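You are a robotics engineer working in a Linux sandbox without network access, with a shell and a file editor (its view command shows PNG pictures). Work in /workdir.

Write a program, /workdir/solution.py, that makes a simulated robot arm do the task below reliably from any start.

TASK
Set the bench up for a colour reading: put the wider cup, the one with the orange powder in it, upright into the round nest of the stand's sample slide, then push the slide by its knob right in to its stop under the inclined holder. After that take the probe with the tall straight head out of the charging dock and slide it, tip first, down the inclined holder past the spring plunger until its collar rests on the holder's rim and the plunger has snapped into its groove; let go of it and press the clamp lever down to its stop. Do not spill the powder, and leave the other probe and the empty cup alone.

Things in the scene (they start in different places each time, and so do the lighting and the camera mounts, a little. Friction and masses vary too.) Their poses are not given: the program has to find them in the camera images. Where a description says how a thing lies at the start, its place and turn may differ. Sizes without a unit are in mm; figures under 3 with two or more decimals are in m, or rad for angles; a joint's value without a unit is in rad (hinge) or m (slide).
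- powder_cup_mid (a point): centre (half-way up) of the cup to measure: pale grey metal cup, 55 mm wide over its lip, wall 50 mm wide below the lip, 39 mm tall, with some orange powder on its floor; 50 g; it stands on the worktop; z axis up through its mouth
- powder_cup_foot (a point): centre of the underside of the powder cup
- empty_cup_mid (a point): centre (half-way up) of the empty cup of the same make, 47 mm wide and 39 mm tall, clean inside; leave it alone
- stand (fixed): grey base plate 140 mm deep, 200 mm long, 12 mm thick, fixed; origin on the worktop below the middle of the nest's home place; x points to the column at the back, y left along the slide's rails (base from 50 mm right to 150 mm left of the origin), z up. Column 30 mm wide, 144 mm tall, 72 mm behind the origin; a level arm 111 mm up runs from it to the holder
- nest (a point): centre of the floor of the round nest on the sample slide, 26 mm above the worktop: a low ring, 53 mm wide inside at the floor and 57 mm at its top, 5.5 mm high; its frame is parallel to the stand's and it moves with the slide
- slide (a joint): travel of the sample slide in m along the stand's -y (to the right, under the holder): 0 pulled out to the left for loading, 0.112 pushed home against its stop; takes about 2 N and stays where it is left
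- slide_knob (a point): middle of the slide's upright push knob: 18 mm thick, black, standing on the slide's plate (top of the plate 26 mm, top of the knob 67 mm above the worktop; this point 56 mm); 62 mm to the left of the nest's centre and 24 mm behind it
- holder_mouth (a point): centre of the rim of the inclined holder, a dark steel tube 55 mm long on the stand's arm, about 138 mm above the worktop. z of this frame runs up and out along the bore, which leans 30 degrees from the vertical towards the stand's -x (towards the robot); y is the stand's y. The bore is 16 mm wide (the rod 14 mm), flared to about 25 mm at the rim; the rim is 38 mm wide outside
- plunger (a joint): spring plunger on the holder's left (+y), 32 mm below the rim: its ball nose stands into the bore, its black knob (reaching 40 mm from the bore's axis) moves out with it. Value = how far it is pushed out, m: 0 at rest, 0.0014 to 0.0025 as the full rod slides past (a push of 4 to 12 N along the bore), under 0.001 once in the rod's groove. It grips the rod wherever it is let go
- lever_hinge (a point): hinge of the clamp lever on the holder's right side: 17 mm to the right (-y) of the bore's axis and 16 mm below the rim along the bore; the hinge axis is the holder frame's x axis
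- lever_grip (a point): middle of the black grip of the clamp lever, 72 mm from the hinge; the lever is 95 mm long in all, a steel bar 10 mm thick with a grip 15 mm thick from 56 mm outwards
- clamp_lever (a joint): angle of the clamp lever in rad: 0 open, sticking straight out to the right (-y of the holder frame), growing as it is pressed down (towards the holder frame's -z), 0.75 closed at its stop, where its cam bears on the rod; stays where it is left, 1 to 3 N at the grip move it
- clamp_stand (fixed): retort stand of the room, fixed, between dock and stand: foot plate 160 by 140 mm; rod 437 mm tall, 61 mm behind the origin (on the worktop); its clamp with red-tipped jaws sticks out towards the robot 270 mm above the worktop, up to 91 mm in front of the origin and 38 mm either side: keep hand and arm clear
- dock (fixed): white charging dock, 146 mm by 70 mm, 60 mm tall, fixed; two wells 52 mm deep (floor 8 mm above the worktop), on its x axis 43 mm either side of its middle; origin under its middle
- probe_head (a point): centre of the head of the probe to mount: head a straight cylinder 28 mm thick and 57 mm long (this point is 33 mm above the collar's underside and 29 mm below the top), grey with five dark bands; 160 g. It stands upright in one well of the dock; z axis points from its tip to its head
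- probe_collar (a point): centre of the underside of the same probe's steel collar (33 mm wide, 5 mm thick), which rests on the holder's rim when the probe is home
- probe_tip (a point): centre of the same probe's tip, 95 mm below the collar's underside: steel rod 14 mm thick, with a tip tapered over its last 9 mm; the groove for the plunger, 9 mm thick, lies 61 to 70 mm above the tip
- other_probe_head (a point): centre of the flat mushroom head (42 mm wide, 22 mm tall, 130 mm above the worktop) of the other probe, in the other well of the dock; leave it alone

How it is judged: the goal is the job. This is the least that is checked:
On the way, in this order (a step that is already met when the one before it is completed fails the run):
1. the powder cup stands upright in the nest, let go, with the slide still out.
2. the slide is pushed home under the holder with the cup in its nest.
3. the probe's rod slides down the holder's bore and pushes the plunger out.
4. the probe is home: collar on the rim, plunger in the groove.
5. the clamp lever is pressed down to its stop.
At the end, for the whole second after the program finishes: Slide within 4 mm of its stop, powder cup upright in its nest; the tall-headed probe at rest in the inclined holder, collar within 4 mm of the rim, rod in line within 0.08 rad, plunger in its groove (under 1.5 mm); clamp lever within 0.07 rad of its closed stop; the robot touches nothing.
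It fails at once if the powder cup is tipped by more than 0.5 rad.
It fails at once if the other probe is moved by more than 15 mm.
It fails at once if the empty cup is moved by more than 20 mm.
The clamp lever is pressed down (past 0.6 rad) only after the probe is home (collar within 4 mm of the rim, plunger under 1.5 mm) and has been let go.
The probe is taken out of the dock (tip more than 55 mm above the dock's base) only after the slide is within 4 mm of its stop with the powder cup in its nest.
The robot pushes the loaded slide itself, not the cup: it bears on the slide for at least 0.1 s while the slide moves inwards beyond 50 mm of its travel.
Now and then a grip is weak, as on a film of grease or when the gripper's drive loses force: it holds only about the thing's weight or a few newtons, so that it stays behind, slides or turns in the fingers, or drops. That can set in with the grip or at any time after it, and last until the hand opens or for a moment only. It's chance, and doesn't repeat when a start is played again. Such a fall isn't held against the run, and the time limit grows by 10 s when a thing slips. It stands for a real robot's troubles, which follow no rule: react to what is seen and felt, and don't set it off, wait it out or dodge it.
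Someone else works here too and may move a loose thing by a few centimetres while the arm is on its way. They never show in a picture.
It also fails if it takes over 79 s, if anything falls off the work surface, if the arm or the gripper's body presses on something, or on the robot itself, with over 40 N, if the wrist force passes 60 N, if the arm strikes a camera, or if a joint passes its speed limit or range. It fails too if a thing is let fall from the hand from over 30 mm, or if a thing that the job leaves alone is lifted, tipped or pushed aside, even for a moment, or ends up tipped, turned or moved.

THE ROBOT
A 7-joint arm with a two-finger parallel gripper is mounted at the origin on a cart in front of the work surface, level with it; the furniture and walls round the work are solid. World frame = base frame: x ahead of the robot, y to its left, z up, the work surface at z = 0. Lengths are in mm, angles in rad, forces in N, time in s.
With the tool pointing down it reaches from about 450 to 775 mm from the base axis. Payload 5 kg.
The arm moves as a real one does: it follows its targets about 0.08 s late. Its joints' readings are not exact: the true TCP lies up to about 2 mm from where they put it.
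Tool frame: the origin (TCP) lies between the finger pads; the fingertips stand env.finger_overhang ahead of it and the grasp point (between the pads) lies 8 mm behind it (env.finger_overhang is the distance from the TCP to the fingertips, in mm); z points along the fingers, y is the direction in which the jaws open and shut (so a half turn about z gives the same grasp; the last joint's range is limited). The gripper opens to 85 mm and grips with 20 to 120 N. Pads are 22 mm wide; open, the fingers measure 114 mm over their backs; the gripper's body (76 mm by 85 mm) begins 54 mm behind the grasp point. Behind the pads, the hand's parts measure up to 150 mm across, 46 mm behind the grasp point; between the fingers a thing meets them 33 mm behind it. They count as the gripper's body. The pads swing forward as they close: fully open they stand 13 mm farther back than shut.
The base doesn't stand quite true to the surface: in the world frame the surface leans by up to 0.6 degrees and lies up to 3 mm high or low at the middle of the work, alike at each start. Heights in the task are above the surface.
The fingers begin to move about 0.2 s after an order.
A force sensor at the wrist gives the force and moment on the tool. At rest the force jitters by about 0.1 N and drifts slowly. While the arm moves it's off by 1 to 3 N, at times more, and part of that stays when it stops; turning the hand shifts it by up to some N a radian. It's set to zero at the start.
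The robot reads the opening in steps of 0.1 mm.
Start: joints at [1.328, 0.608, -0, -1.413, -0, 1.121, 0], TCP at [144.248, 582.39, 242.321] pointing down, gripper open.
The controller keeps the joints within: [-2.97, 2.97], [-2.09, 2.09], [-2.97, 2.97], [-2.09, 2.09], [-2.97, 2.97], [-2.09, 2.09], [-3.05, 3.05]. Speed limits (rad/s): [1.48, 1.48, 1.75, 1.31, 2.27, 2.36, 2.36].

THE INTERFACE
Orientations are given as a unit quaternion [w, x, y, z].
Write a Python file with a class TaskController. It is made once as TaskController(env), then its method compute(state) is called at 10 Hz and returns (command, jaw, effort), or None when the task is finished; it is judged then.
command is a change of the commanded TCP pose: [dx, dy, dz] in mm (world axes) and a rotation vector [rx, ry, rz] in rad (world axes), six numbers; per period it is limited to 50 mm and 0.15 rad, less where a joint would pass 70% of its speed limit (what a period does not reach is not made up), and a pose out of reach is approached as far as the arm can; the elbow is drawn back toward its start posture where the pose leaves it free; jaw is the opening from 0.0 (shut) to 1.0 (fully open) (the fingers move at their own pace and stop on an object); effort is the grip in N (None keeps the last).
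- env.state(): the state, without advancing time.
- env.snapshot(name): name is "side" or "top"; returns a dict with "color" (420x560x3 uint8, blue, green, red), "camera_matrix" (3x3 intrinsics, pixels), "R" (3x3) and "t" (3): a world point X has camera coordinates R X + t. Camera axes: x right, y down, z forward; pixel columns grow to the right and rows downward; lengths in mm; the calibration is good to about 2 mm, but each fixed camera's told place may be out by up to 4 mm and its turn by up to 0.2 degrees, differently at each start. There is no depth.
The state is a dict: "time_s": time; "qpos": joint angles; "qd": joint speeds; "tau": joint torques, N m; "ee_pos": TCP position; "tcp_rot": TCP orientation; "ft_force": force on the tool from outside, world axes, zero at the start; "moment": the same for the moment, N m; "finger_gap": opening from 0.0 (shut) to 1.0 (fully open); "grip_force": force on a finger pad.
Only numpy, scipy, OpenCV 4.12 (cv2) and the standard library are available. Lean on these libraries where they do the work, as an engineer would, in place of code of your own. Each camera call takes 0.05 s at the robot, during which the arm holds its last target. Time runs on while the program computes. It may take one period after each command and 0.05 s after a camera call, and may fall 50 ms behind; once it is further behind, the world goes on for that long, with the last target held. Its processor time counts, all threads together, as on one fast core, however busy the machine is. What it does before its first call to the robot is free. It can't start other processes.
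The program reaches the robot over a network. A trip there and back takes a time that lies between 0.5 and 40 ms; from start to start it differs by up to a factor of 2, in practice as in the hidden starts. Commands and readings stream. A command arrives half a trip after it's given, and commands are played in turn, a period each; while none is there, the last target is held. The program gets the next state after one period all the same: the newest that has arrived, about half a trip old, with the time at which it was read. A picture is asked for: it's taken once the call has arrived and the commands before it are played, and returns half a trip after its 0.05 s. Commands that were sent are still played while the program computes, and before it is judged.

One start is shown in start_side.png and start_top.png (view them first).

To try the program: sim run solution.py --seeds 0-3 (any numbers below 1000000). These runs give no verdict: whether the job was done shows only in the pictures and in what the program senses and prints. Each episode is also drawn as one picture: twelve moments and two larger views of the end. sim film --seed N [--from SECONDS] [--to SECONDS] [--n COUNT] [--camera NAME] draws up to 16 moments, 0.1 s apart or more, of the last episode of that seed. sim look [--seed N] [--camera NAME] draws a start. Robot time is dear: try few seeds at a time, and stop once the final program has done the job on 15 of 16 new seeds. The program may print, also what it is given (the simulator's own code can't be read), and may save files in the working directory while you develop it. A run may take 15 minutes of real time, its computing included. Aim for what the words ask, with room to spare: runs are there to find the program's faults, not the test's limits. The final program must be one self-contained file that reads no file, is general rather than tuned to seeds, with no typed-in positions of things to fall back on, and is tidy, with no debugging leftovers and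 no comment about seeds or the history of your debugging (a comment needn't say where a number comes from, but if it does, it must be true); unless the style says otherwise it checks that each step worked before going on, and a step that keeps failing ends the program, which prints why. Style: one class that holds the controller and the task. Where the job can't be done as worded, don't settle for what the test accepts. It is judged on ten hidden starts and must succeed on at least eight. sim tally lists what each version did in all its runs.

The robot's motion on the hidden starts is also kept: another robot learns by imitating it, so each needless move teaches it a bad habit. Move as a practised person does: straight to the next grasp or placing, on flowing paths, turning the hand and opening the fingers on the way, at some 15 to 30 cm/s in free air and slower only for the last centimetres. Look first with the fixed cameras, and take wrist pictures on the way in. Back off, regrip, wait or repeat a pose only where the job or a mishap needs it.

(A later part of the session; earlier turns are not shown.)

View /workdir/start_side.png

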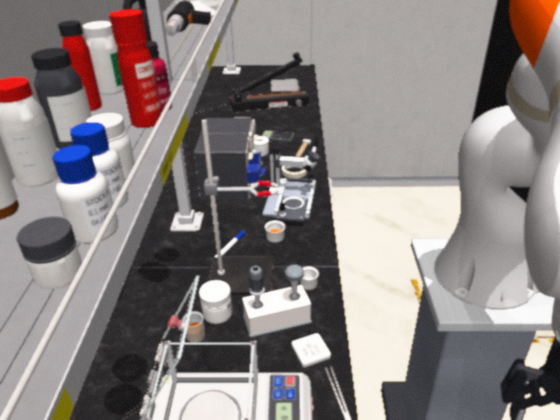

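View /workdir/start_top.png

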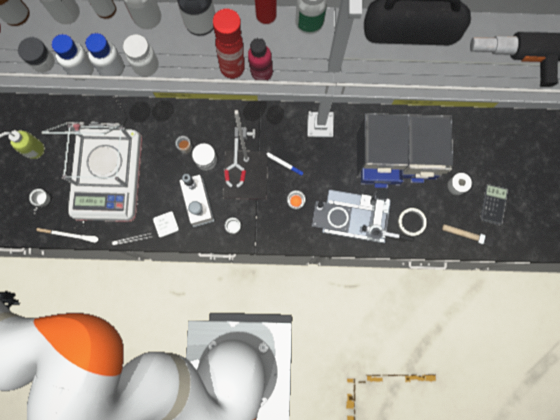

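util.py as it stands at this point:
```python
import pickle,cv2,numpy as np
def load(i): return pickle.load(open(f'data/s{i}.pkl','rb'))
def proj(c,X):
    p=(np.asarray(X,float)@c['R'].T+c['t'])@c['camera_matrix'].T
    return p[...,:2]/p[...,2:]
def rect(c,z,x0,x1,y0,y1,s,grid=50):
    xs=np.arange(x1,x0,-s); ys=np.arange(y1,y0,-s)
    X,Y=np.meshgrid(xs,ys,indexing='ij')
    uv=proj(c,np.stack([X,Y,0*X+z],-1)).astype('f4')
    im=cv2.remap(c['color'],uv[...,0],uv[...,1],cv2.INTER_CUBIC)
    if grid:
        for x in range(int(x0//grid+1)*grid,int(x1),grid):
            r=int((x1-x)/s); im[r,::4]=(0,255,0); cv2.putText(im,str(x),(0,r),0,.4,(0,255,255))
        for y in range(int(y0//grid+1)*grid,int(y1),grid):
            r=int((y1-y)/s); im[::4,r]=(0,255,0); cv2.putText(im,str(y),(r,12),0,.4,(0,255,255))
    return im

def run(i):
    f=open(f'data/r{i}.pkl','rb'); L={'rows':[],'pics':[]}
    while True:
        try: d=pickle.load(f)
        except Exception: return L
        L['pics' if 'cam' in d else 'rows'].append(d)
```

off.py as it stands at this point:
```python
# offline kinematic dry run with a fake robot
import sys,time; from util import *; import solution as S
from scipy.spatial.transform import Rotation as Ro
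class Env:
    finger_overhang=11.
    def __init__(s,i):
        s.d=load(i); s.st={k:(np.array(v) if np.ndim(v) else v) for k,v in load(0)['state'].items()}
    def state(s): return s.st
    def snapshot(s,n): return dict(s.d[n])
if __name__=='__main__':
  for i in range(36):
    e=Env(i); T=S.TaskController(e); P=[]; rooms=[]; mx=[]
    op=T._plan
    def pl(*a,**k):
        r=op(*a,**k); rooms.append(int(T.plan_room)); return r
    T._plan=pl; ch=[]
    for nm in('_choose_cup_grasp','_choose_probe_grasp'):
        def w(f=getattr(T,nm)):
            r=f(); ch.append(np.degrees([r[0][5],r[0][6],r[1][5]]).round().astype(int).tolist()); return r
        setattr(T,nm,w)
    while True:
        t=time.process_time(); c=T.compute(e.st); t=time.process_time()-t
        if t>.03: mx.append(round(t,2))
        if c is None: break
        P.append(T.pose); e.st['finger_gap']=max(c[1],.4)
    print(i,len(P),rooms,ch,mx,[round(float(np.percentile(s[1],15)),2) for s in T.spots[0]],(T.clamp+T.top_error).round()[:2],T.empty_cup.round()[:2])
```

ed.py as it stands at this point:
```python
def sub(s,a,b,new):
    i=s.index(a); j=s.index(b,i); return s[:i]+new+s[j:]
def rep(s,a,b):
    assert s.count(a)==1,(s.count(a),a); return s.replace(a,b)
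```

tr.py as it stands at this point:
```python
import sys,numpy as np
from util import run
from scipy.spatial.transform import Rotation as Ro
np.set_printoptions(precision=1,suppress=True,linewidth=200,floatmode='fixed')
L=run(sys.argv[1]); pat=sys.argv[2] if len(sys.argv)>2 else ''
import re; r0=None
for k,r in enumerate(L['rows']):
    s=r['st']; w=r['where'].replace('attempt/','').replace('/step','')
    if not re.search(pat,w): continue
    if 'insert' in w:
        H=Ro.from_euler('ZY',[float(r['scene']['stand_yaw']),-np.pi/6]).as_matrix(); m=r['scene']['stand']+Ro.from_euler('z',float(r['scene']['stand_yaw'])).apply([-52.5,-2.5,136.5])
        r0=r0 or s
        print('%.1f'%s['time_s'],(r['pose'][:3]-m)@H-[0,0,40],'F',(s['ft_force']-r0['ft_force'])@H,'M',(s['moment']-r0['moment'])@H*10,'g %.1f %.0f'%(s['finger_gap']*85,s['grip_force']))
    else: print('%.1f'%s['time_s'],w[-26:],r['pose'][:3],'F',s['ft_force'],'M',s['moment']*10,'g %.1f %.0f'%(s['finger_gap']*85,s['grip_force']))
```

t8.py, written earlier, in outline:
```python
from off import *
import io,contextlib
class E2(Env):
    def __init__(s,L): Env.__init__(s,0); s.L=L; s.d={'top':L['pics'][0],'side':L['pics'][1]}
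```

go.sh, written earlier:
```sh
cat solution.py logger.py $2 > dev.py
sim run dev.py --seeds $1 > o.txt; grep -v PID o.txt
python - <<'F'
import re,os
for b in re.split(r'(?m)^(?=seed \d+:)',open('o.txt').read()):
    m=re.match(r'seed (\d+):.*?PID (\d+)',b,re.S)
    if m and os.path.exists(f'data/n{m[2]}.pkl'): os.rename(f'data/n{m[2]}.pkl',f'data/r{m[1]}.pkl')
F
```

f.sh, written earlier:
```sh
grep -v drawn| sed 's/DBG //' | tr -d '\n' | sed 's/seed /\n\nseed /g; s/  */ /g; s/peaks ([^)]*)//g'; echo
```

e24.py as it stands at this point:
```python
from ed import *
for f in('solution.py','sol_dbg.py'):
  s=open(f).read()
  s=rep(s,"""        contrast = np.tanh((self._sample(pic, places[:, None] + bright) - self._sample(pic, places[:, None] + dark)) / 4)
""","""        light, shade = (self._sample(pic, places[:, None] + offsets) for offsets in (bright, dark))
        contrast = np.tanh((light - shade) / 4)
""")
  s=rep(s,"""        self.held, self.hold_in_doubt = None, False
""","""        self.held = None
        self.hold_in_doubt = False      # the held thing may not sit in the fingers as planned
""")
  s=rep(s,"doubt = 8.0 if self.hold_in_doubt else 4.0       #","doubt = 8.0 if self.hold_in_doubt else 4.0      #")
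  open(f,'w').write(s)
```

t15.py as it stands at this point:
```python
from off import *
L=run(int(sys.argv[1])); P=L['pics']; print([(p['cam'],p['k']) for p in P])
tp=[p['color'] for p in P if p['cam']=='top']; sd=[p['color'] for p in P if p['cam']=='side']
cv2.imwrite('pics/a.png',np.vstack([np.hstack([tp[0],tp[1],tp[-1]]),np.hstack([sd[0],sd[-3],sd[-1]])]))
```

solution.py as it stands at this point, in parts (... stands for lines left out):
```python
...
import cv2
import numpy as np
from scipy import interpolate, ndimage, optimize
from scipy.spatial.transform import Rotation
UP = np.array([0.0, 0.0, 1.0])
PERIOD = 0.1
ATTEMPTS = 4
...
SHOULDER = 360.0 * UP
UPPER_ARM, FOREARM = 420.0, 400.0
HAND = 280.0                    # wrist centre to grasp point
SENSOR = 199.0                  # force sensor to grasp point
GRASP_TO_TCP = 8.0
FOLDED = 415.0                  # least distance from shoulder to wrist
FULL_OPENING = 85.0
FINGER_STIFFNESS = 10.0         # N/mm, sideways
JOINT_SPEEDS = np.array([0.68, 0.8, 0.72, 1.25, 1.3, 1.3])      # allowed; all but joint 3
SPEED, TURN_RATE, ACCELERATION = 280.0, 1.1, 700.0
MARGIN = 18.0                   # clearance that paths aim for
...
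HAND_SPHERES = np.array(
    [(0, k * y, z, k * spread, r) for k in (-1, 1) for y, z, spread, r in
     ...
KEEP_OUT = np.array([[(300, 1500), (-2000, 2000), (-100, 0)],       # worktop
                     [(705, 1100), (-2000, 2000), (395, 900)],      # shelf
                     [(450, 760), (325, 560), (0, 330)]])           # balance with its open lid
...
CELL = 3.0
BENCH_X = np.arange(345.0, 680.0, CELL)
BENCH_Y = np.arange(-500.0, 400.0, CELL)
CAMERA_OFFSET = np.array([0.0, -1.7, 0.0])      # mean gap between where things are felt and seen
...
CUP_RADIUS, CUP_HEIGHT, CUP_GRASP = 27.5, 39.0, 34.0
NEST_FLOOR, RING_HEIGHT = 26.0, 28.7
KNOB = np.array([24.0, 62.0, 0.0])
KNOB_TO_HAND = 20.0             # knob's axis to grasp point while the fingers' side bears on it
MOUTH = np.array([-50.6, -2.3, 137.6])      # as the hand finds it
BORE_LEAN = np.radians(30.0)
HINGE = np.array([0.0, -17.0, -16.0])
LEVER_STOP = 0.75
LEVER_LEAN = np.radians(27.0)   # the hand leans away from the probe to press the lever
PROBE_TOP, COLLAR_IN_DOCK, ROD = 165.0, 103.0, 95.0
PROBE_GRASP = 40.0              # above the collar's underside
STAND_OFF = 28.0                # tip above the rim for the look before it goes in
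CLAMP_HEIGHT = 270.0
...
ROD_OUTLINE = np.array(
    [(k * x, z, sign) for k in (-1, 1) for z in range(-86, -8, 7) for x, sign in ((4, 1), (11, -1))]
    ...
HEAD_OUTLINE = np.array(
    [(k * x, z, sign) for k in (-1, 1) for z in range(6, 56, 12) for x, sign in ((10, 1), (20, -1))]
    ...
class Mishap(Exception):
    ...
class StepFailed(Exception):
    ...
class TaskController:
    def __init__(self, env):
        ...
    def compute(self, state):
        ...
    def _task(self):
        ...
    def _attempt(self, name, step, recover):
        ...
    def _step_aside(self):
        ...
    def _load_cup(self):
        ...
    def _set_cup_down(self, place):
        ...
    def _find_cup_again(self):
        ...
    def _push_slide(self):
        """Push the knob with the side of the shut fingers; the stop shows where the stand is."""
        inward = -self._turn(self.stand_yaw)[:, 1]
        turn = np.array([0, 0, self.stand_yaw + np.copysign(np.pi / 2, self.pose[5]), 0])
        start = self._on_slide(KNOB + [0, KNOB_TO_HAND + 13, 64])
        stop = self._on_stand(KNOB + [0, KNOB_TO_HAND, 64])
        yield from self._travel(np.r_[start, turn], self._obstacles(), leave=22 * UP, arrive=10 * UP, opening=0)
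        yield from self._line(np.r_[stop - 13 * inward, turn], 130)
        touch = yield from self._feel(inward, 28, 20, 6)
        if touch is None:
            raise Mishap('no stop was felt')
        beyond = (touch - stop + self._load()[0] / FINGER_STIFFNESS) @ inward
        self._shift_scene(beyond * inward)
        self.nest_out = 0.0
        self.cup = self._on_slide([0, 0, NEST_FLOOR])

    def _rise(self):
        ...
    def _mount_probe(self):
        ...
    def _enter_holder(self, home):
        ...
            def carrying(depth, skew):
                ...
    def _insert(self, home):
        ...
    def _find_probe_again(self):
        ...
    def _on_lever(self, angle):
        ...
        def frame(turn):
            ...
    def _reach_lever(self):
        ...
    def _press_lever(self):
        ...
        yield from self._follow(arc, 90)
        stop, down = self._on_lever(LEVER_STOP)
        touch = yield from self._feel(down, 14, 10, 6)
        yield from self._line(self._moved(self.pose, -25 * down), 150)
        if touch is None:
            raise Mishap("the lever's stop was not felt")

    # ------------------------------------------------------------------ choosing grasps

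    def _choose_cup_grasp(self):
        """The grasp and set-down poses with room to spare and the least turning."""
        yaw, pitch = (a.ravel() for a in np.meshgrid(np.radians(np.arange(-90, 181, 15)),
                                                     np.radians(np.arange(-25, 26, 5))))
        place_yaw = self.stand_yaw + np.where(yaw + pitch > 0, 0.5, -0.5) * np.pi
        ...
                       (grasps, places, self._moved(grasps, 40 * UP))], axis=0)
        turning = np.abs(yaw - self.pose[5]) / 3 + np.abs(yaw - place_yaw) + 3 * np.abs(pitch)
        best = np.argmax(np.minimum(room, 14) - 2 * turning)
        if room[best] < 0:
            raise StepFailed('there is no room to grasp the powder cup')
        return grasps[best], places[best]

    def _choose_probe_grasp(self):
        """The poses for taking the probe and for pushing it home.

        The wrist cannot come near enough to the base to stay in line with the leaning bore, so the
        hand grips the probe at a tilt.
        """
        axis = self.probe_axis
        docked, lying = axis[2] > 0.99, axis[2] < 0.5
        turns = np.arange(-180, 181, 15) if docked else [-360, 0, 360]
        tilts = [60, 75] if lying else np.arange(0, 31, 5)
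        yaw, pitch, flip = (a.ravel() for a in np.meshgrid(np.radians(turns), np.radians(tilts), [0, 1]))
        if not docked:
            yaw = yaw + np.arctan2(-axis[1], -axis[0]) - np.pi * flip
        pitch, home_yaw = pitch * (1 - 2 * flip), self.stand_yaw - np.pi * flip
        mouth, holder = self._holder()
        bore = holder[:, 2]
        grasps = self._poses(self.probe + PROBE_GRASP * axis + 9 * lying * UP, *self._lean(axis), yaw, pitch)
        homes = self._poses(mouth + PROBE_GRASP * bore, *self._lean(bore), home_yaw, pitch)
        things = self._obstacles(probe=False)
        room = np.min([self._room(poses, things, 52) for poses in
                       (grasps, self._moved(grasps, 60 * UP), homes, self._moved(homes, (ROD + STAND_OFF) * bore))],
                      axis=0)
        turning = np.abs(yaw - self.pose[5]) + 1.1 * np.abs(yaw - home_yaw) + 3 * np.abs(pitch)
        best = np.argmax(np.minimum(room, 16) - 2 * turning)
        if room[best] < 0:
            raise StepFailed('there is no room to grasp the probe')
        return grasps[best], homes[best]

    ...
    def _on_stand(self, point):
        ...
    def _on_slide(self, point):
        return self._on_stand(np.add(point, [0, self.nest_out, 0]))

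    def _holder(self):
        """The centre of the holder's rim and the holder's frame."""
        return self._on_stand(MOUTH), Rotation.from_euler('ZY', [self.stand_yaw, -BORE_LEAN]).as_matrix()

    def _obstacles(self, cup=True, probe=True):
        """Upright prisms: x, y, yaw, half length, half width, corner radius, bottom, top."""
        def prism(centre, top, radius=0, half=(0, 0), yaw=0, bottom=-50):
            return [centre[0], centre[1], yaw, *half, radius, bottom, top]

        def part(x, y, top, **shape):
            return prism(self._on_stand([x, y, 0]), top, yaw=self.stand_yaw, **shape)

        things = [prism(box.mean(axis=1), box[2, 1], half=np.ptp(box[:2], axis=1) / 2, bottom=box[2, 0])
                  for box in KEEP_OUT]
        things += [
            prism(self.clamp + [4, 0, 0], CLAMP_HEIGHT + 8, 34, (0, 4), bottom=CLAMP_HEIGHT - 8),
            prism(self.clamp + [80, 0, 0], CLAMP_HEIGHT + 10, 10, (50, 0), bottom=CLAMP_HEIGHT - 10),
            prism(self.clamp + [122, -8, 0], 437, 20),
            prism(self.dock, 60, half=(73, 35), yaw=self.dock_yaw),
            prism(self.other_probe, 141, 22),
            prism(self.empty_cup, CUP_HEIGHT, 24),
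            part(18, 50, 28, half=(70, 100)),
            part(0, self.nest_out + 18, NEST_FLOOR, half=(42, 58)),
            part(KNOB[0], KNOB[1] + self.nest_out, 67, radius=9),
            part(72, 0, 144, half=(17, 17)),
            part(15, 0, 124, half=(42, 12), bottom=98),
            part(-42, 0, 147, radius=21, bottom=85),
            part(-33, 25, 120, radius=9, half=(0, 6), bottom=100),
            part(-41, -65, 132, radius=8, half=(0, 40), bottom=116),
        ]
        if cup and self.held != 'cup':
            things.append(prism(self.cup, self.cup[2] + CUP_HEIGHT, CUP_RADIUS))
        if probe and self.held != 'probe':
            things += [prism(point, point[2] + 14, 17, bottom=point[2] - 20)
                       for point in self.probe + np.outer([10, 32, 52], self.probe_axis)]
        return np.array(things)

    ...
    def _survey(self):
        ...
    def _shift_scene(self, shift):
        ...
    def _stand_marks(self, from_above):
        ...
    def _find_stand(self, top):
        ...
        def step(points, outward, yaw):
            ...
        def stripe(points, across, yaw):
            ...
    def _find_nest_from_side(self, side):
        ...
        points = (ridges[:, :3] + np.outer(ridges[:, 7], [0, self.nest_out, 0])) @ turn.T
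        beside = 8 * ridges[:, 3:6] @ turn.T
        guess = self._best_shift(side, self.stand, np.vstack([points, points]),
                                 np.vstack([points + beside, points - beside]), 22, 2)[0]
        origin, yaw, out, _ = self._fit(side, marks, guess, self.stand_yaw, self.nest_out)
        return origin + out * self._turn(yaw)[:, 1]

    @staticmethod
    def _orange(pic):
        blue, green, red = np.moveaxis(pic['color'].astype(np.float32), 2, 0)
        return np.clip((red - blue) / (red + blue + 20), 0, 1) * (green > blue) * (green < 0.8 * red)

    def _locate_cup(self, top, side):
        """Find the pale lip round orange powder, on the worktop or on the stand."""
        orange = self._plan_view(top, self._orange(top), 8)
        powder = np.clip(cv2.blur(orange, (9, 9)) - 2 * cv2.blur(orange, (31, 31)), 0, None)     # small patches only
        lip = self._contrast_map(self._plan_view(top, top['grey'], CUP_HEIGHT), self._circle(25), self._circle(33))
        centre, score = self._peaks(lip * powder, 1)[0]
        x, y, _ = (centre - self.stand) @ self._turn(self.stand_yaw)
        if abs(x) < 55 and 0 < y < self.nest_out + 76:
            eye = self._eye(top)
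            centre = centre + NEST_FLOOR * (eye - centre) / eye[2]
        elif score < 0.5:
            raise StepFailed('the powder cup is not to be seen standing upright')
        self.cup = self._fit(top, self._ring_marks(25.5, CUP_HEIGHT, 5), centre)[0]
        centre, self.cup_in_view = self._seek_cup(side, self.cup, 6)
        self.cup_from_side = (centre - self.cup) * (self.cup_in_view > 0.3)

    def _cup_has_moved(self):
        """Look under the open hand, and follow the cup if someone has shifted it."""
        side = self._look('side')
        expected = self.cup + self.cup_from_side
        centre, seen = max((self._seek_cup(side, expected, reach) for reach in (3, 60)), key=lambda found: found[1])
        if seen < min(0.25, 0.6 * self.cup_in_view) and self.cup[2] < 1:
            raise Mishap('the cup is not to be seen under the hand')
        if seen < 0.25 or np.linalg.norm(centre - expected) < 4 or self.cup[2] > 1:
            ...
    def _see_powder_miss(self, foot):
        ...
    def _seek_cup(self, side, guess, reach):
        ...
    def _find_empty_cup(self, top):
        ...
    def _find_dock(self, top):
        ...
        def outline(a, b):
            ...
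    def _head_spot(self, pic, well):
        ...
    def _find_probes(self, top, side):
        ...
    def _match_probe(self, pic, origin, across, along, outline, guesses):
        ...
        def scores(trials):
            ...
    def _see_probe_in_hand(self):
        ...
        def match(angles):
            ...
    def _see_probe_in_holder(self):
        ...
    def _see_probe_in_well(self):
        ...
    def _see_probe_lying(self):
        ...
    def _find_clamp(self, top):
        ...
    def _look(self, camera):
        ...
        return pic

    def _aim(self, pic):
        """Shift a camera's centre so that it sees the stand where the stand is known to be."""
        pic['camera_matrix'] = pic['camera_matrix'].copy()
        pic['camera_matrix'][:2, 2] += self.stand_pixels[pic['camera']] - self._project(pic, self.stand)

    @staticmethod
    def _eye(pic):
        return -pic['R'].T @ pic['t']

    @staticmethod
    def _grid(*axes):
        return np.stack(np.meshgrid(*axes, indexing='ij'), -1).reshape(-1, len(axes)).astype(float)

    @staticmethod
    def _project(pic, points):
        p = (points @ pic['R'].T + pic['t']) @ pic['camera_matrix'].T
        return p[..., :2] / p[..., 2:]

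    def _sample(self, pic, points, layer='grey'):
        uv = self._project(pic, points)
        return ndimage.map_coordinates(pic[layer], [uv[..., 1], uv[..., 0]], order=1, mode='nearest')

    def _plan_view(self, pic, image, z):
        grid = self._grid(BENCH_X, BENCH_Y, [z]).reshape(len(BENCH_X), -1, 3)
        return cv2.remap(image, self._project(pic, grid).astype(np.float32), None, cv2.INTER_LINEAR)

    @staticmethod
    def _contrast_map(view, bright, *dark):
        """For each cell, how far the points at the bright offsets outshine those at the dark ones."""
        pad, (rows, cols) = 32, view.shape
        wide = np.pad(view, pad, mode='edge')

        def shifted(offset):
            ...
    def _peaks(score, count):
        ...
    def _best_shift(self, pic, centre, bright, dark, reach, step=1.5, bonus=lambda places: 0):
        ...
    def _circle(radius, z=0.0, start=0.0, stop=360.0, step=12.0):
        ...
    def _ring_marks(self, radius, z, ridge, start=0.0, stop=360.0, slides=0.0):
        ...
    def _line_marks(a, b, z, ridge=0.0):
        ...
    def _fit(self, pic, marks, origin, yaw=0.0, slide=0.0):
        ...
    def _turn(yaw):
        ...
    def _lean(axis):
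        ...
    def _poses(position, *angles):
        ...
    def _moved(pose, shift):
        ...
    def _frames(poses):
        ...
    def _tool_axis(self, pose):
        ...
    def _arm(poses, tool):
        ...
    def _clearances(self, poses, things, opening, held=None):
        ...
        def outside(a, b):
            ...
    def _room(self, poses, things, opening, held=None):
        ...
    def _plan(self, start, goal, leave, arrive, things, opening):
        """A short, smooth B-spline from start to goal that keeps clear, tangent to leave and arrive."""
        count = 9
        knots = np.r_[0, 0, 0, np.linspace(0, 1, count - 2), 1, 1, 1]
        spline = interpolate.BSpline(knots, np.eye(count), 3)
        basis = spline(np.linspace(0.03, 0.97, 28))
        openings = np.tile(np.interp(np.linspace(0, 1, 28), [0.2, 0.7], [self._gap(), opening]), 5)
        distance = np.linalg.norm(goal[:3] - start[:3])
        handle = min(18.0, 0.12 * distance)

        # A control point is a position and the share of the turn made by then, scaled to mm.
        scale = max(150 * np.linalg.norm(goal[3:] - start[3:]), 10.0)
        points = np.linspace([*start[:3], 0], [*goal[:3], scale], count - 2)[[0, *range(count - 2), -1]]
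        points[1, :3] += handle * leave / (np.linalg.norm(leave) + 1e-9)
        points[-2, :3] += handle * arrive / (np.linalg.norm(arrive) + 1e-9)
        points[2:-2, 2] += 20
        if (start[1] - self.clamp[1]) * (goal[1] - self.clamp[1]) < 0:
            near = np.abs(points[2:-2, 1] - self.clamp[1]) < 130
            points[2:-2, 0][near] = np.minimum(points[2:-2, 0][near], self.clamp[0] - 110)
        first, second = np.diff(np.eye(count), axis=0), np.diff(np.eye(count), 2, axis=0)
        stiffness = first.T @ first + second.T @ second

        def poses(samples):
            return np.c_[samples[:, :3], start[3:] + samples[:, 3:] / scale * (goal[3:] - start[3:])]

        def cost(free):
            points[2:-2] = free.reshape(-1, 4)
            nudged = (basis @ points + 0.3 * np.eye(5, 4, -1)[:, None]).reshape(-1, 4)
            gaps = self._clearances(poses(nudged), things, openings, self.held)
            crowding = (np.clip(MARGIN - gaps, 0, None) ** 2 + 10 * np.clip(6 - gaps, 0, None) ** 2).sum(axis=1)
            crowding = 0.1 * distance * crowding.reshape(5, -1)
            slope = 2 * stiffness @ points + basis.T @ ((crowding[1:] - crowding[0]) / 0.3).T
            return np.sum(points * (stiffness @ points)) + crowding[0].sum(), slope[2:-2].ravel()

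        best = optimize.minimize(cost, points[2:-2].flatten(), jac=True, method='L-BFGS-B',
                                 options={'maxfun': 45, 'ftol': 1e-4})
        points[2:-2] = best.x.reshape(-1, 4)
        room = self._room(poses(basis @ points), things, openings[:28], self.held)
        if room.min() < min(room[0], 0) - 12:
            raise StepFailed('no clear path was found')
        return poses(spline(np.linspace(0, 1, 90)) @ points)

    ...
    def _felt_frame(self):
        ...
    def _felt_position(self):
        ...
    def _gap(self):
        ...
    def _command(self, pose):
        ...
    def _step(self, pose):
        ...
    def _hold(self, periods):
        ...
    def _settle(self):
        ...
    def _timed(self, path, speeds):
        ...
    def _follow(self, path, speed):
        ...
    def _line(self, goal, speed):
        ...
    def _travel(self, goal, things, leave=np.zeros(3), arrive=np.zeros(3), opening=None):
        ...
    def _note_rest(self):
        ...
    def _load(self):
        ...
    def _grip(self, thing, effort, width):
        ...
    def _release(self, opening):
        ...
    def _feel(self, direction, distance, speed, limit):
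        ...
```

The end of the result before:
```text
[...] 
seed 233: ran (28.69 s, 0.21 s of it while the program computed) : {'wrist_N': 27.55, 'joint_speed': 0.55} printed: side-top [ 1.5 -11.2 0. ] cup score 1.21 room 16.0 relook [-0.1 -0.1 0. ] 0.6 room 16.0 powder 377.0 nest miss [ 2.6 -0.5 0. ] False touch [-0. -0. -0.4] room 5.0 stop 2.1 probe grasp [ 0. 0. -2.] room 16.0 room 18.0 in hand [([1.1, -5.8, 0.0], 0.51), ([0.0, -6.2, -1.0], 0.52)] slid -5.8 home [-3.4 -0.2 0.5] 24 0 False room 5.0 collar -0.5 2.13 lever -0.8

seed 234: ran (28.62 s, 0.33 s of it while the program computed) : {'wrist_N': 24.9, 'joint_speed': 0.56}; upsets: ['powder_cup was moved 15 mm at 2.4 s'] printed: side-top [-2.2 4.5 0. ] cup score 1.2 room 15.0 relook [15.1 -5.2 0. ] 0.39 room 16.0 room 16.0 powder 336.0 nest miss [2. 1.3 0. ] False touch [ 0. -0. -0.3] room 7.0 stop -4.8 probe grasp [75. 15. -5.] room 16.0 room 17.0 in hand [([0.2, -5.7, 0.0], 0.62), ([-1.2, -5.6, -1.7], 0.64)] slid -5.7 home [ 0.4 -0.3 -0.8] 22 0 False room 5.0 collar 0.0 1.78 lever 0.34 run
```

```bash
cd /workdir && cat > dry.py <<'E'
import sys,io,contextlib,importlib; from util import *; S=importlib.import_module('solution')
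from off import Env
class D(S.TaskController):
    def _cup_has_moved(s): return False
    def _see_powder_miss(s,f): return np.zeros(3)
    def _see_probe_in_hand(s): return -40*s._holder()[1][:,2],0.
    def _see_probe_in_holder(s): return True
    def _felt_position(s): return s.pose[:3].copy() if hasattr(s,'pose') else super()._felt_position()
    def _gap(s): return s.held_width if s.held else s.opening
    def _grip(s,t,e,w): s.held,s.held_width=t,w; s._note_rest(); yield from s._hold(6)
    def _release(s,o): s.held=None; s.opening=o; yield from s._hold(3)
    def _feel(s,d,dist,sp,l):
        s._note_rest(); yield from s._line(s._moved(s.pose,d*{28:13,14:6}.get(dist,8.5)),50); return s.pose[:3]
    def _insert(s,h): yield from s._line(h,50)
if __name__=='__main__':
 for sd in (list(map(int,sys.argv[1:])) or list(range(36))+list(range(200,248))):
    e=Env(sd); e.st['grip_force']=100; T=D(e); R={}; n=0; pit=0
    while T.compute(e.st) is not None:
        g=T.steps; names=[]
        while g is not None and getattr(g,'gi_frame',None): names.append(g.gi_frame.f_code.co_name); g=g.gi_yieldfrom
        th=T._obstacles(cup=False,probe=False); n+=1
        k=names[2][1:6]; k+='L' if k=='push_' and names[3]!='_travel' else ''
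        if k=='push_': pit=T.pose[3:]
        R[k]=np.minimum(R.get(k,99),[T._room(T.pose[None],th[1:6],T._gap(),T.held)[0],T._room(T.pose[None],th[6:9],T._gap())[0]])
    m=min(v.min() for v in R.values())
    if m<9 or len(sys.argv)>1: print(sd,n,T.stand[:2].round(),{k:v.round().astype(int).tolist() for k,v in R.items()},np.degrees(pit).round())
E
python dry.py
```

```text
9 214 [ 495. -280.] {'load_': [11, 16], 'push_': [6, 61], 'push_L': [9, 61], 'mount': [17, 18], 'press': [90, 90]} [ 0.  0. 92.  0.]
25 222 [ 431. -347.] {'load_': [15, 16], 'push_': [59, 59], 'push_L': [58, 58], 'mount': [6, 14], 'press': [88, 88]} [ 0.  0. 86.  0.]
209 217 [ 490. -276.] {'load_': [13, 17], 'push_': [-9, 55], 'push_L': [-6, 73], 'mount': [13, 25], 'press': [90, 90]} [ 0.  0. 81.  0.]
Stopped: no clear path was found
225 223 [ 439. -245.] {'load_': [15, 17], 'push_': [-11, 47], 'push_L': [-9, 62], 'mount': [17, 17], 'press': [83, 83]} [ 0.  0. 84.  0.]
232 226 [ 435. -400.] {'load_': [17, 9], 'push_': [65, 65], 'push_L': [55, 55], 'mount': [16, 17], 'press': [92, 92]} [ 0.  0. 85.  0.]
243 219 [ 487. -276.] {'load_': [22, 20], 'push_': [0, 32], 'push_L': [3, 35], 'mount': [14, 16], 'press': [89, 89]} [ 0.  0. 94.  0.]
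```

```bash
cd /workdir && sed -i 's/if m<9 or/if m<9 or "press" not in R or/' dry.py && python dry.py 210 211 212 213 214 215 216 217 218 219 220 221 222 223 224 | grep -A1 Stopped; cat > t25.py <<'E'
from dry import *
np.set_printoptions(linewidth=200,suppress=True)
for sd in (209,225,243,9):
    e=Env(sd); T=D(e); T._survey(); T.cup=T._on_slide([0,0,26]); st=T._on_slide(S.KNOB+[0,33,64]); print(sd,st.round(),T.clamp.round())
    a=np.radians(np.arange(-20,21,5))
    print(np.array([[T._room(np.r_[st,lx,ly,T.stand_yaw+np.pi/2,0][None],T._obstacles()[[0,1,2,3,4,5,6,7,8,12,13,14,15,16,17]],0)[0] for ly in a] for lx in a]).round().astype(int))
E
python t25.py
```

```text
Stopped: no clear path was found
222 64 [ 495. -258.] {'load_': [17, 17]} 0.0
209 [544. -85.  64.] [542.   4.   0.]
[[-16 -32 -45 -48 -49 -48 -46 -49 -71]
 [-13 -28 -42 -52 -54 -53 -45 -50 -73]
 [ -6 -19 -31 -40 -44 -41 -34 -42 -58]
 [ -4  -7 -17 -24 -26 -25 -19 -26 -48]
 [  0   7  -1  -7  -9  -8  -3 -19 -34]
 [ 13  22  15  10   8   9  12  -3 -12]
 [ 26  37  31  27  25  26  29  18  11]
 [ 21  37  45  44  43  43  45  33  22]
 [ 17  31  40  43  45  46  46  39  28]]
225 [482. -43.  64.] [545.  11.   0.]
[[-20   2   8  -9 -25 -40 -46 -42 -46]
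 [-24  -2   7 -10 -27 -43 -51 -48 -42]
 [-26  -4   8  -9 -26 -42 -55 -51 -46]
 [-26  -4  12  -4 -20 -35 -48 -53 -48]
 [-25  -2  19   3 -11 -24 -35 -41 -41]
 [-21   1  24  13   0 -11 -20 -25 -25]
 [-16   6  29  25  13   4  -4  -8  -8]
 [ -9  13  35  37  27  19  13   9   9]
 [ -1  17  31  42  42  34  29  26  26]]
243 [495. -72.  64.] [545.  10.   0.]
[[-10  12  -4 -21 -37 -48 -46 -42 -49]
 [-12  10  -1 -18 -33 -47 -51 -48 -42]
 [-12  10   5 -11 -25 -37 -46 -47 -42]
 [-15   5  13  -1 -13 -23 -30 -33 -29]
 [-11   7  24  11   0  -8 -14 -16 -14]
 [ -3  17  32  25  15   8   3   1   3]
 [ -3  22  32  31  30  24  20  18  20]
 [ -5  14  28  31  31  31  31  31  31]
 [ -7   9  22  31  31  31  31  31  31]]
9 [511. -84.  64.] [549.  11.   0.]
[[  6   3 -13 -29 -43 -48 -46 -42 -49]
 [  4   8  -8 -23 -36 -46 -49 -46 -40]
 [ -1  13   1 -12 -24 -32 -36 -35 -28]
 [-12   9  12   0  -9 -16 -20 -19 -14]
 [ -6  12  25  14   6   0  -3  -2  -2]
 [  8  21  38  29  22  17  15  15  12]
 [  5  27  41  45  38  34  32  32  30]
 [  1  19  32  42  46  46  46  45  45]
 [ -1  14  26  35  42  45  46  46  45]]
```

```bash
cd /workdir && cat > e28.py <<'E'
from ed import *
for f in('solution.py','sol_dbg.py'):
  s=open(f).read()
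  s=sub(s,"        turn = np.array([0, 0, self.stand_yaw + np.copysign","        touch = yield from self._feel(inward","""        start = self._choose_push_pose(self._on_slide(KNOB + [0, KNOB_TO_HAND + 13, 64]))
        stop = self._on_stand(KNOB + [0, KNOB_TO_HAND, 64])
        yield from self._travel(start, self._obstacles(), leave=22 * UP, arrive=10 * UP, opening=0)
        yield from self._line(self._choose_push_pose(stop - 13 * inward), 130)
""")
  s=rep(s,"    def _choose_probe_grasp(self):",'''    def _choose_push_pose(self, point):
        """The shut hand side-on to the slide's knob, leaning no more than it must to clear the clamp."""
        yaw = self.stand_yaw + np.copysign(np.pi / 2, self.pose[5])
        leans = np.radians(np.arange(0, 26, 2.5))
        poses = self._poses(point, leans, 0, yaw, 0)
        return poses[np.argmax(np.minimum(self._room(poses, self._clamp_prisms(), 0), MARGIN + 4) - leans)]

    def _choose_probe_grasp(self):''')
  s=sub(s,"    def _obstacles(self","            prism(self.dock, 60",'''    @staticmethod
    def _prism(centre, top, radius=0, half=(0, 0), yaw=0, bottom=-50):
        """An upright prism: x, y, yaw, half length, half width, corner radius, bottom, top."""
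        return [centre[0], centre[1], yaw, *half, radius, bottom, top]

    def _clamp_prisms(self):
        """Jaws, arm and rod of the retort stand."""
        return np.array([self._prism(self.clamp + [4, 0, 0], CLAMP_HEIGHT + 8, 34, (0, 4), bottom=CLAMP_HEIGHT - 8),
                         self._prism(self.clamp + [80, 0, 0], CLAMP_HEIGHT + 10, 10, (50, 0), bottom=CLAMP_HEIGHT - 10),
                         self._prism(self.clamp + [122, -8, 0], 437, 20)])

    def _obstacles(self, cup=True, probe=True):
        """Prisms round everything that is not in the hand; cup and probe can be left out."""
        prism = self._prism

        def part(x, y, top, **shape):
            return prism(self._on_stand([x, y, 0]), top, yaw=self.stand_yaw, **shape)

        things = [prism(box.mean(axis=1), box[2, 1], half=np.ptp(box[:2], axis=1) / 2, bottom=box[2, 0])
                  for box in KEEP_OUT]
        things += [
            *self._clamp_prisms(),
''')
  s=rep(s,"if room.min() < min(room[0], 0) - 12:","if room.min() < min(room[0], 0) - 6:")
  s=rep(s,"# ------------------------------------------------------------------ choosing grasps","# ------------------------------------------------------------------ choosing poses")
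  open(f,'w').write(s)
E
python e28.py; sed -i 's/if m<9 or/if m<13 or/' dry.py; python dry.py; python dry.py 209 222 225 243
```

```text
9 214 [ 495. -280.] {'load_': [11, 16], 'push_': [22, 61], 'push_L': [25, 61], 'mount': [17, 18], 'press': [90, 90]} [ 5.  0. 92.  0.]
20 223 [ 440. -348.] {'load_': [17, 17], 'push_': [42, 41], 'push_L': [56, 44], 'mount': [11, 11], 'press': [89, 89]} [ 0.  0. 89.  0.]
22 225 [ 447. -391.] {'load_': [12, 13], 'push_': [57, 57], 'push_L': [51, 51], 'mount': [18, 18], 'press': [92, 92]} [ 0.  0. 90.  0.]
25 222 [ 431. -347.] {'load_': [15, 16], 'push_': [59, 59], 'push_L': [58, 58], 'mount': [6, 14], 'press': [88, 88]} [ 0.  0. 86.  0.]
27 216 [ 446. -324.] {'load_': [14, 14], 'push_': [40, 54], 'push_L': [42, 61], 'mount': [13, 18], 'press': [89, 89]} [ 0.  0. 86.  0.]
30 226 [ 465. -347.] {'load_': [15, 17], 'push_': [45, 50], 'push_L': [47, 56], 'mount': [11, 11], 'press': [91, 91]} [ 0.  0. 90.  0.]
209 215 [ 490. -276.] {'load_': [13, 17], 'push_': [25, 58], 'push_L': [28, 70], 'mount': [13, 25], 'press': [90, 90]} [10.  0. 81.  0.]
210 216 [ 433. -329.] {'load_': [14, 14], 'push_': [52, 10], 'push_L': [54, 12], 'mount': [12, 12], 'press': [87, 87]} [ 0.  0. 90.  0.]
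232 226 [ 435. -400.] {'load_': [17, 9], 'push_': [65, 65], 'push_L': [55, 55], 'mount': [16, 17], 'press': [92, 92]} [ 0.  0. 85.  0.]
233 227 [ 437. -397.] {'load_': [13, 17], 'push_': [40, 40], 'push_L': [53, 53], 'mount': [18, 18], 'press': [92, 92]} [ 0.  0. 88.  0.]
234 220 [ 434. -332.] {'load_': [13, 12], 'push_': [45, 46], 'push_L': [48, 61], 'mount': [10, 17], 'press': [88, 88]} [ 0.  0. 85.  0.]
247 221 [ 427. -291.] {'load_': [16, 14], 'push_': [39, 44], 'push_L': [40, 47], 'mount': [11, 11], 'press': [85, 85]} [ 0.  0. 89.  0.]
209 215 [ 490. -276.] {'load_': [13, 17], 'push_': [25, 58], 'push_L': [28, 70], 'mount': [13, 25], 'press': [90, 90]} [10.  0. 81.  0.]
222 209 [ 495. -258.] {'load_': [17, 17], 'push_': [26, 48], 'push_L': [27, 49], 'mount': [17, 21], 'press': [89, 89]} [15.  0. 94.  0.]
225 220 [ 439. -245.] {'load_': [15, 17], 'push_': [27, 54], 'push_L': [29, 58], 'mount': [17, 17], 'press': [83, 83]} [15.  0. 84.  0.]
243 219 [ 487. -276.] {'load_': [22, 20], 'push_': [23, 31], 'push_L': [25, 34], 'mount': [14, 16], 'press': [89, 89]} [ 7.  0. 94.  0.]
```

```bash
cd /workdir && cat > dry2.py <<'E'
from dry import *
rng=np.random.default_rng(0)
class M(D):
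    def _cup_has_moved(s):
        for _ in range(50):
            a=rng.uniform(0,6.3); c=s.cup+rng.uniform(15,38)*np.array([np.cos(a),np.sin(a),0])
            d=np.abs((c-s.dock)@s._turn(s.dock_yaw))[:2]-[73,35]; l=(c-s.stand)@s._turn(s.stand_yaw)
            if np.linalg.norm(c-s.empty_cup)>60 and np.linalg.norm(np.maximum(d,0))>38 and l[1]>s.nest_out+76+35: s.cup=c; return True
        return False
    def _set_cup_down(s,p): raise S.StepFailed('ok'); yield
for rep in range(2):
 for sd in list(range(36))+list(range(200,248)):
    e=Env(sd); e.st['grip_force']=100; T=M(e); r=99; f=io.StringIO()
    with contextlib.redirect_stdout(f):
      while T.compute(e.st) is not None:
        r=min(r,T._room(T.pose[None],T._obstacles(cup=False)[1:9],T._gap())[0],T._room(T.pose[None],T._obstacles(cup=False)[-3:],T._gap(),T.held)[0])
    if r<8 or 'ok' not in f.getvalue(): print(sd,round(r),f.getvalue().strip(),T.cup.round(),T.empty_cup.round())
E
python dry2.py
```

```text
22 8 Stopped: ok [450.  52.   0.] [455. -76.   0.]
209 6 Stopped: ok [505. -35.   0.] [398.  62.   0.]
234 4 Stopped: ok [497.  81.   0.] [394.  84.   0.]
22 4 Stopped: ok [489.  62.   0.] [455. -76.   0.]
```

```bash
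cd /workdir && SRC=sol_dbg.py bash go.sh 209,222,225,247 | bash f.sh
```

```text


seed 209: ran (26.87 s, 0.28 s of it while the program computed) : {'wrist_N': 26.67, 'joint_speed': 0.63} printed: side-top [5.5 2.9 0. ] cup score 1.15 room 15.0 relook [0.2 1.3 0. ] 0.59 room 16.0 powder 322.0 nest miss [0.5 1.9 0. ] False touch [-0. -0. 0.4] room 7.0 stop -6.0 probe grasp [60. 20. -9.] room 12.0 room 17.0 in hand [([1.5, -2.7, 0.0], 0.58), ([2.0, -2.6, 0.4], 0.58)] slid -2.7 home [ 1. -0.6 -0.3] 20 0 False room 6.0 collar 0.0 2.57 lever -0.6

seed 222: ran (30.51 s, 0.39 s of it while the program computed) : {'wrist_N': 28.0, 'joint_speed': 0.55}; upsets: ['powder_cup was moved 31 mm at 2.4 s'] printed: side-top [ 0.5 -3.7 0. ] cup score 1.07 room 17.0 relook [ 26.9 -14.8 0. ] 0.77 room 22.0 room 16.0 powder 429.0 nest miss [ 0.3 -4.2 0. ] True touch [ 0.2 -0.1 5.3] While loading the cup: the cup was not felt to reach the nest's floor room 20.0 cup score 0.49 cup again [1.8 1.3 0. ] [1.8 1.3 0. ] room 15.0 stop -4.0 probe grasp [15. 15. 4.] room 14.0 room 17.0 in hand [([3.0, -0.4, 0.0], 0.54), ([1.1, 2.3, -2.0], 0.55)] slid -0.4 home [ 0.3 -0.5 0.8] 18 0 False room 5.0 collar 1.0 2.56 lever -0.7

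seed 225: ran (28.18 s, 0.42 s of it while the program computed) : {'wrist_N': 32.79, 'joint_speed': 0.65}; upsets: ['powder_cup was moved 20 mm at 2.4 s'] printed: side-top [3.5 0.1 0. ] cup score 1.22 room 17.0 relook [ -5.2 -17.8 0. ] 0.89 room 21.0 room 15.0 powder 335.0 nest miss [1.6 1.2 0. ] False touch [ 0.1 -0. -0.2] room 7.0 stop -0.6 probe grasp [165. 30. -6.] room 14.0 room 17.0 in hand [([-0.9, -4.1, 0.0], 0.71), ([-1.4, -3.9, -0.7], 0.71)] slid -4.1 home [-2.4 -1.1 -0.2] 23 0 False room 6.0 collar -0.5 1.98 lever -1.6

seed 247: ran (27.74 s, 0.15 s of it while the program computed) : {'wrist_N': 32.15, 'joint_speed': 0.61} printed: side-top [3.3 6.8 0. ] cup score 1.21 room 16.0 relook [0.2 0.3 0. ] 0.71 room 15.0 powder 444.0 nest miss [ 3.1 -2.1 0. ] False touch [-0. 0. 0.4] room 7.0 stop -0.4 probe grasp [75. 20. -1.] room 15.0 room 16.0 in hand [([-2.8, -2.2, 0.0], 0.65), ([-3.9, -2.4, -1.7], 0.65)] slid -2.2 home [-3.4 -0.8 0.4] 19 0 False room 6.0 collar 1.5 1.52 lever -1.54 run
```

```bash
cd /workdir && python tr.py 222 load_cup | tail -42; cat > t26.py <<'E'
from off import *
from t8 import setup
ims=[]
for sd in map(int,sys.argv[1:]):
  L,e,T=setup(sd); col=[]
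  for p in L['pics'][3:]:
    k=min(p['k'],len(L['rows'])-1); w=L['rows'][k-1]['where']
    if 'find_cup' not in w and 'cup_again' not in w and p is not L['pics'][-1] and p is not L['pics'][3]: continue
    sc=L['rows'][k-1]['scene']; T._shift_scene(sc['stand']-T.stand); T.nest_out=float(sc['nest_out']); e.d[p['cam']]=p; q=T._look(p['cam']); n=T._on_slide([0,0,26])
    u,v=T._project(q,n+[0,0,20]); a=cv2.resize(cv2.getRectSubPix(p['color'],(36,36),(u,v)),None,fx=9,fy=9,interpolation=cv2.INTER_CUBIC)
    for P in np.vstack([T._circle(25,0,0,180,15),T._circle(27.5,39,0,360,15)]):
        cv2.circle(a,tuple(((T._project(q,n+P)-[u,v])*9+161.5).round().astype(int)),1,(0,255,0),-1)
    cv2.putText(a,f'{sd} {k}',(3,15),0,.5,(0,255,255)); col.append(a)
  ims.append(np.hstack((col+[col[0]*0]*6)[:6]))
cv2.imwrite('pics/a.png',np.vstack(ims))
E
python t26.py 222 19 21
```

View /workdir/pics/a.png

```text
4.2 load_cup/travel [459.1  69.0  34.0] F [-1.2  0.9 -0.9] M [2.0 0.0 0.0] g 74.0 0
4.3 load_cup/grip/hold [459.1  69.0  34.0] F [-0.4  0.2 -1.0] M [ 1.9  0.0 -0.0] g 74.0 0
4.4 load_cup/grip/hold [459.1  69.0  34.0] F [-0.4  0.2 -0.8] M [ 1.9  0.0 -0.0] g 74.0 0
4.5 load_cup/grip/hold [459.1  69.0  34.0] F [-0.5  0.3 -0.4] M [1.9 0.0 0.0] g 74.0 0
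4.6 load_cup/grip/hold [459.1  69.0  34.0] F [-0.4  0.3 -0.3] M [ 2.0  0.1 -0.0] g 62.4 0
4.7 load_cup/travel [459.1  69.0  37.3] F [-4.3  1.5 17.5] M [-0.7  7.1 -1.1] g 52.1 20
4.8 load_cup/travel [459.0  68.6  47.1] F [-0.6  0.0 -1.6] M [ 2.0  0.0 -0.1] g 51.8 23
4.9 load_cup/travel [456.5  61.9  61.2] F [-0.6  0.6 -1.4] M [ 2.2  0.0 -0.0] g 51.8 23
5.0 load_cup/travel [450.6  45.2  73.8] F [-0.7  0.7 -2.0] M [ 2.8 -0.3  0.0] g 51.8 23
5.1 load_cup/travel [443.5  21.6  84.2] F [ 1.0  1.7 -0.5] M [ 3.1 -0.4  0.1] g 51.8 23
5.2 load_cup/travel [438.7  -3.9  91.8] F [ 1.0  1.7 -1.7] M [ 2.8 -0.2  0.0] g 51.8 23
5.3 load_cup/travel [437.8 -30.3  97.4] F [-1.2  0.5 -1.4] M [ 2.3  0.1 -0.1] g 51.8 23
5.4 load_cup/travel [441.6 -56.8 101.5] F [-2.1  0.3 -1.4] M [ 2.2  0.4 -0.1] g 51.8 23
5.5 load_cup/travel [449.5 -82.5 104.2] F [-1.3 -0.5 -1.6] M [ 2.1  0.6 -0.1] g 51.8 23
5.6 load_cup/travel [ 460.2 -107.3  105.3] F [-2.4 -0.1 -0.6] M [ 2.1  0.5 -0.1] g 51.8 23
5.7 load_cup/travel [ 472.4 -129.9  104.2] F [-2.1 -0.6  0.2] M [ 2.0  0.4 -0.1] g 51.8 23
5.8 load_cup/travel [ 482.2 -146.1  100.0] F [-1.7  0.6  0.2] M [ 1.8  0.4 -0.1] g 53.2 4
5.9 load_cup/travel [ 487.5 -154.5   90.8] F [ 0.4 -1.6 -0.2] M [ 1.4 -0.1  0.0] g 51.6 23
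6.0 load_cup/travel [ 488.4 -156.0   81.3] F [ 0.1 -1.6  0.1] M [ 1.1 -0.3 -0.0] g 51.6 23
6.1 load_cup/travel [ 488.4 -156.0   78.0] F [-0.5 -1.2 -0.3] M [ 1.3 -0.3  0.0] g 51.6 23
6.2 load_cup/settle/hold [ 488.4 -156.0   78.0] F [-0.5 -0.5 -1.4] M [ 2.1  0.1 -0.0] g 51.6 23
6.3 p/set_cup_down/line/follow [ 488.8 -156.0   78.0] F [-0.8  0.2 -1.3] M [2.1 0.2 0.0] g 51.6 23
6.4 load_cup/set_cup_down/feel [ 488.8 -156.0   77.2] F [-0.7  0.2 -0.4] M [ 2.1  0.2 -0.0] g 51.6 23
6.5 load_cup/set_cup_down/feel [ 488.8 -156.0   76.4] F [-0.6  0.1 -0.3] M [ 2.1  0.1 -0.0] g 51.6 23
6.6 load_cup/set_cup_down/feel [ 488.8 -156.0   75.6] F [-0.5  0.0 -0.4] M [ 2.0  0.1 -0.0] g 51.6 23
6.7 load_cup/set_cup_down/feel [ 488.8 -156.0   74.8] F [-0.4  0.4 -0.5] M [ 2.1  0.1 -0.1] g 51.6 23
6.8 load_cup/set_cup_down/feel [ 488.8 -156.0   74.0] F [-0.5  0.3 -0.2] M [ 2.1  0.2 -0.1] g 51.6 23
6.9 load_cup/set_cup_down/feel [ 488.8 -156.0   73.2] F [-0.6  0.1 -0.7] M [2.1 0.2 0.0] g 51.6 23
7.0 load_cup/set_cup_down/feel [ 488.8 -156.0   72.4] F [-0.7  0.5 -0.8] M [ 2.1  0.1 -0.0] g 51.6 23
7.1 load_cup/set_cup_down/feel [ 488.8 -156.0   71.6] F [-0.6 -0.2 -0.6] M [2.1 0.1 0.1] g 51.6 23
7.2 load_cup/set_cup_down/feel [ 488.8 -156.0   70.8] F [-0.6  0.0 -0.3] M [2.1 0.1 0.0] g 51.6 23
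7.3 load_cup/set_cup_down/feel [ 488.8 -156.0   70.0] F [-0.7  0.4 -0.5] M [ 2.2  0.1 -0.0] g 51.6 23
7.4 load_cup/set_cup_down/feel [ 488.8 -156.0   69.2] F [-0.6  0.1 -0.2] M [ 2.0  0.2 -0.0] g 51.6 23
7.5 load_cup/set_cup_down/feel [ 488.8 -156.0   68.4] F [-0.8  0.2 -0.6] M [2.1 0.2 0.0] g 51.6 23
7.6 load_cup/set_cup_down/feel [ 488.8 -156.0   67.6] F [-0.5  0.4 -0.9] M [ 2.1  0.2 -0.1] g 51.6 23
7.7 load_cup/set_cup_down/feel [ 488.8 -156.0   66.8] F [-0.5  0.1 -0.5] M [ 2.1  0.1 -0.0] g 51.6 23
7.8 load_cup/set_cup_down/feel [ 488.8 -156.0   66.0] F [-0.6  0.5 -0.4] M [ 2.1  0.1 -0.1] g 51.6 23
7.9 load_cup/set_cup_down/feel [ 488.8 -156.0   65.2] F [-0.7  0.3 -0.1] M [2.1 0.2 0.0] g 51.6 23
8.0 load_cup/set_cup_down/feel [ 488.8 -156.0   64.4] F [-0.3  0.4  1.9] M [1.2 0.3 0.1] g 51.6 23
8.1 d_cup/set_cup_down/release [ 489.0 -156.1   65.3] F [-1.2 -0.1 16.0] M [-3.9  4.1 -0.2] g 51.6 24
8.2 /set_cup_down/release/hold [ 489.0 -156.1   65.3] F [-2.6 -0.1 18.1] M [-4.3  7.7 -0.6] g 51.6 24
8.3 /set_cup_down/release/hold [ 489.0 -156.1   65.3] F [-2.6  0.2  9.5] M [-1.1  6.4 -0.6] g 51.6 24
```

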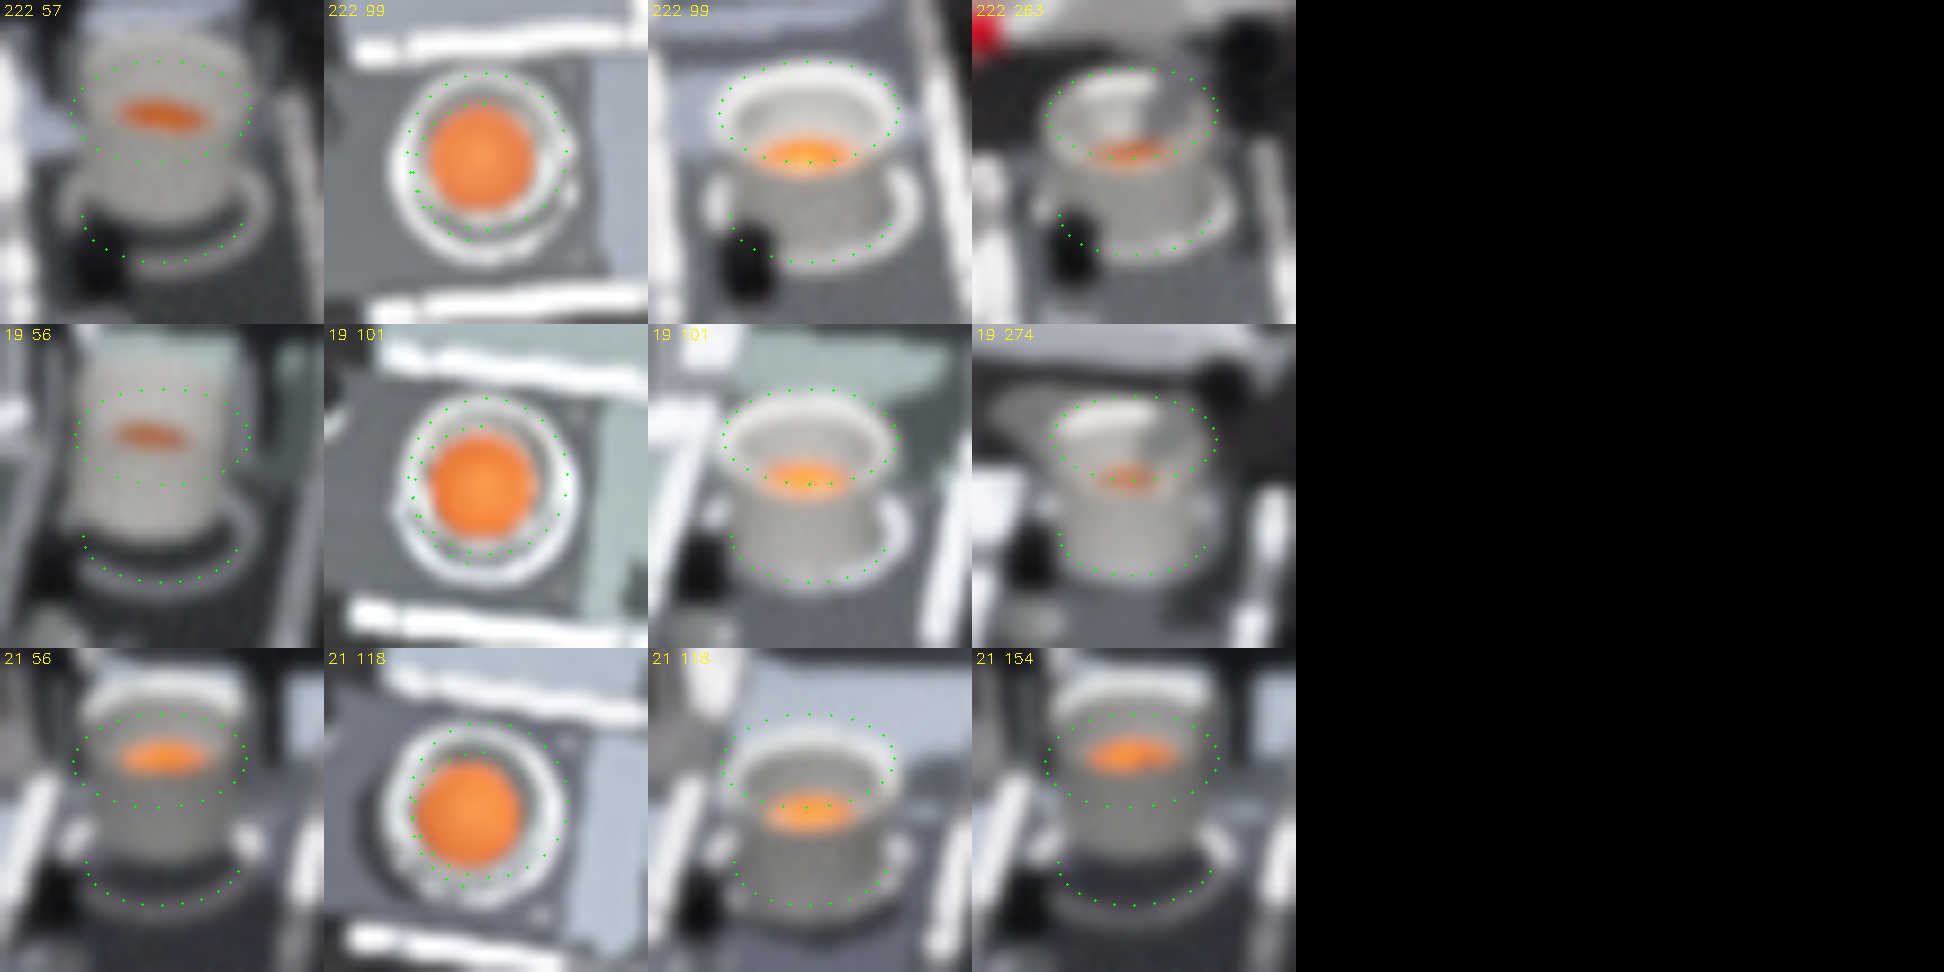

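```bash
cd /workdir && grep -v "^ *print('DBG" sol_dbg.py | diff - solution.py && awk 'length>120{print FNR": "length}' solution.py; md5sum solution.py; sim run solution.py --seeds 300-303 | bash f.sh
```

```text
960011858f050cccaa0a46e4bd96ea49  solution.py


seed 300: ran (29.29 s, 0.11 s of it while the program computed) : {'wrist_N': 32.02, 'joint_speed': 0.54}; upsets: ['powder_cup was moved 15 mm at 2.3 s']

seed 301: ran (28.4 s, 0.12 s of it while the program computed) : {'wrist_N': 33.9, 'joint_speed': 0.55}; upsets: ['powder_cup was moved 23 mm at 2.0 s']

seed 302: ran (26.99 s, 0.11 s of it while the program computed) : {'wrist_N': 18.72, 'joint_speed': 0.61}; upsets: ['powder_cup was moved 35 mm at 1.6 s']

seed 303: ran (27.31 s, 0.12 s of it while the program computed) : {'wrist_N': 29.47, 'joint_speed': 0.61}4 run
```

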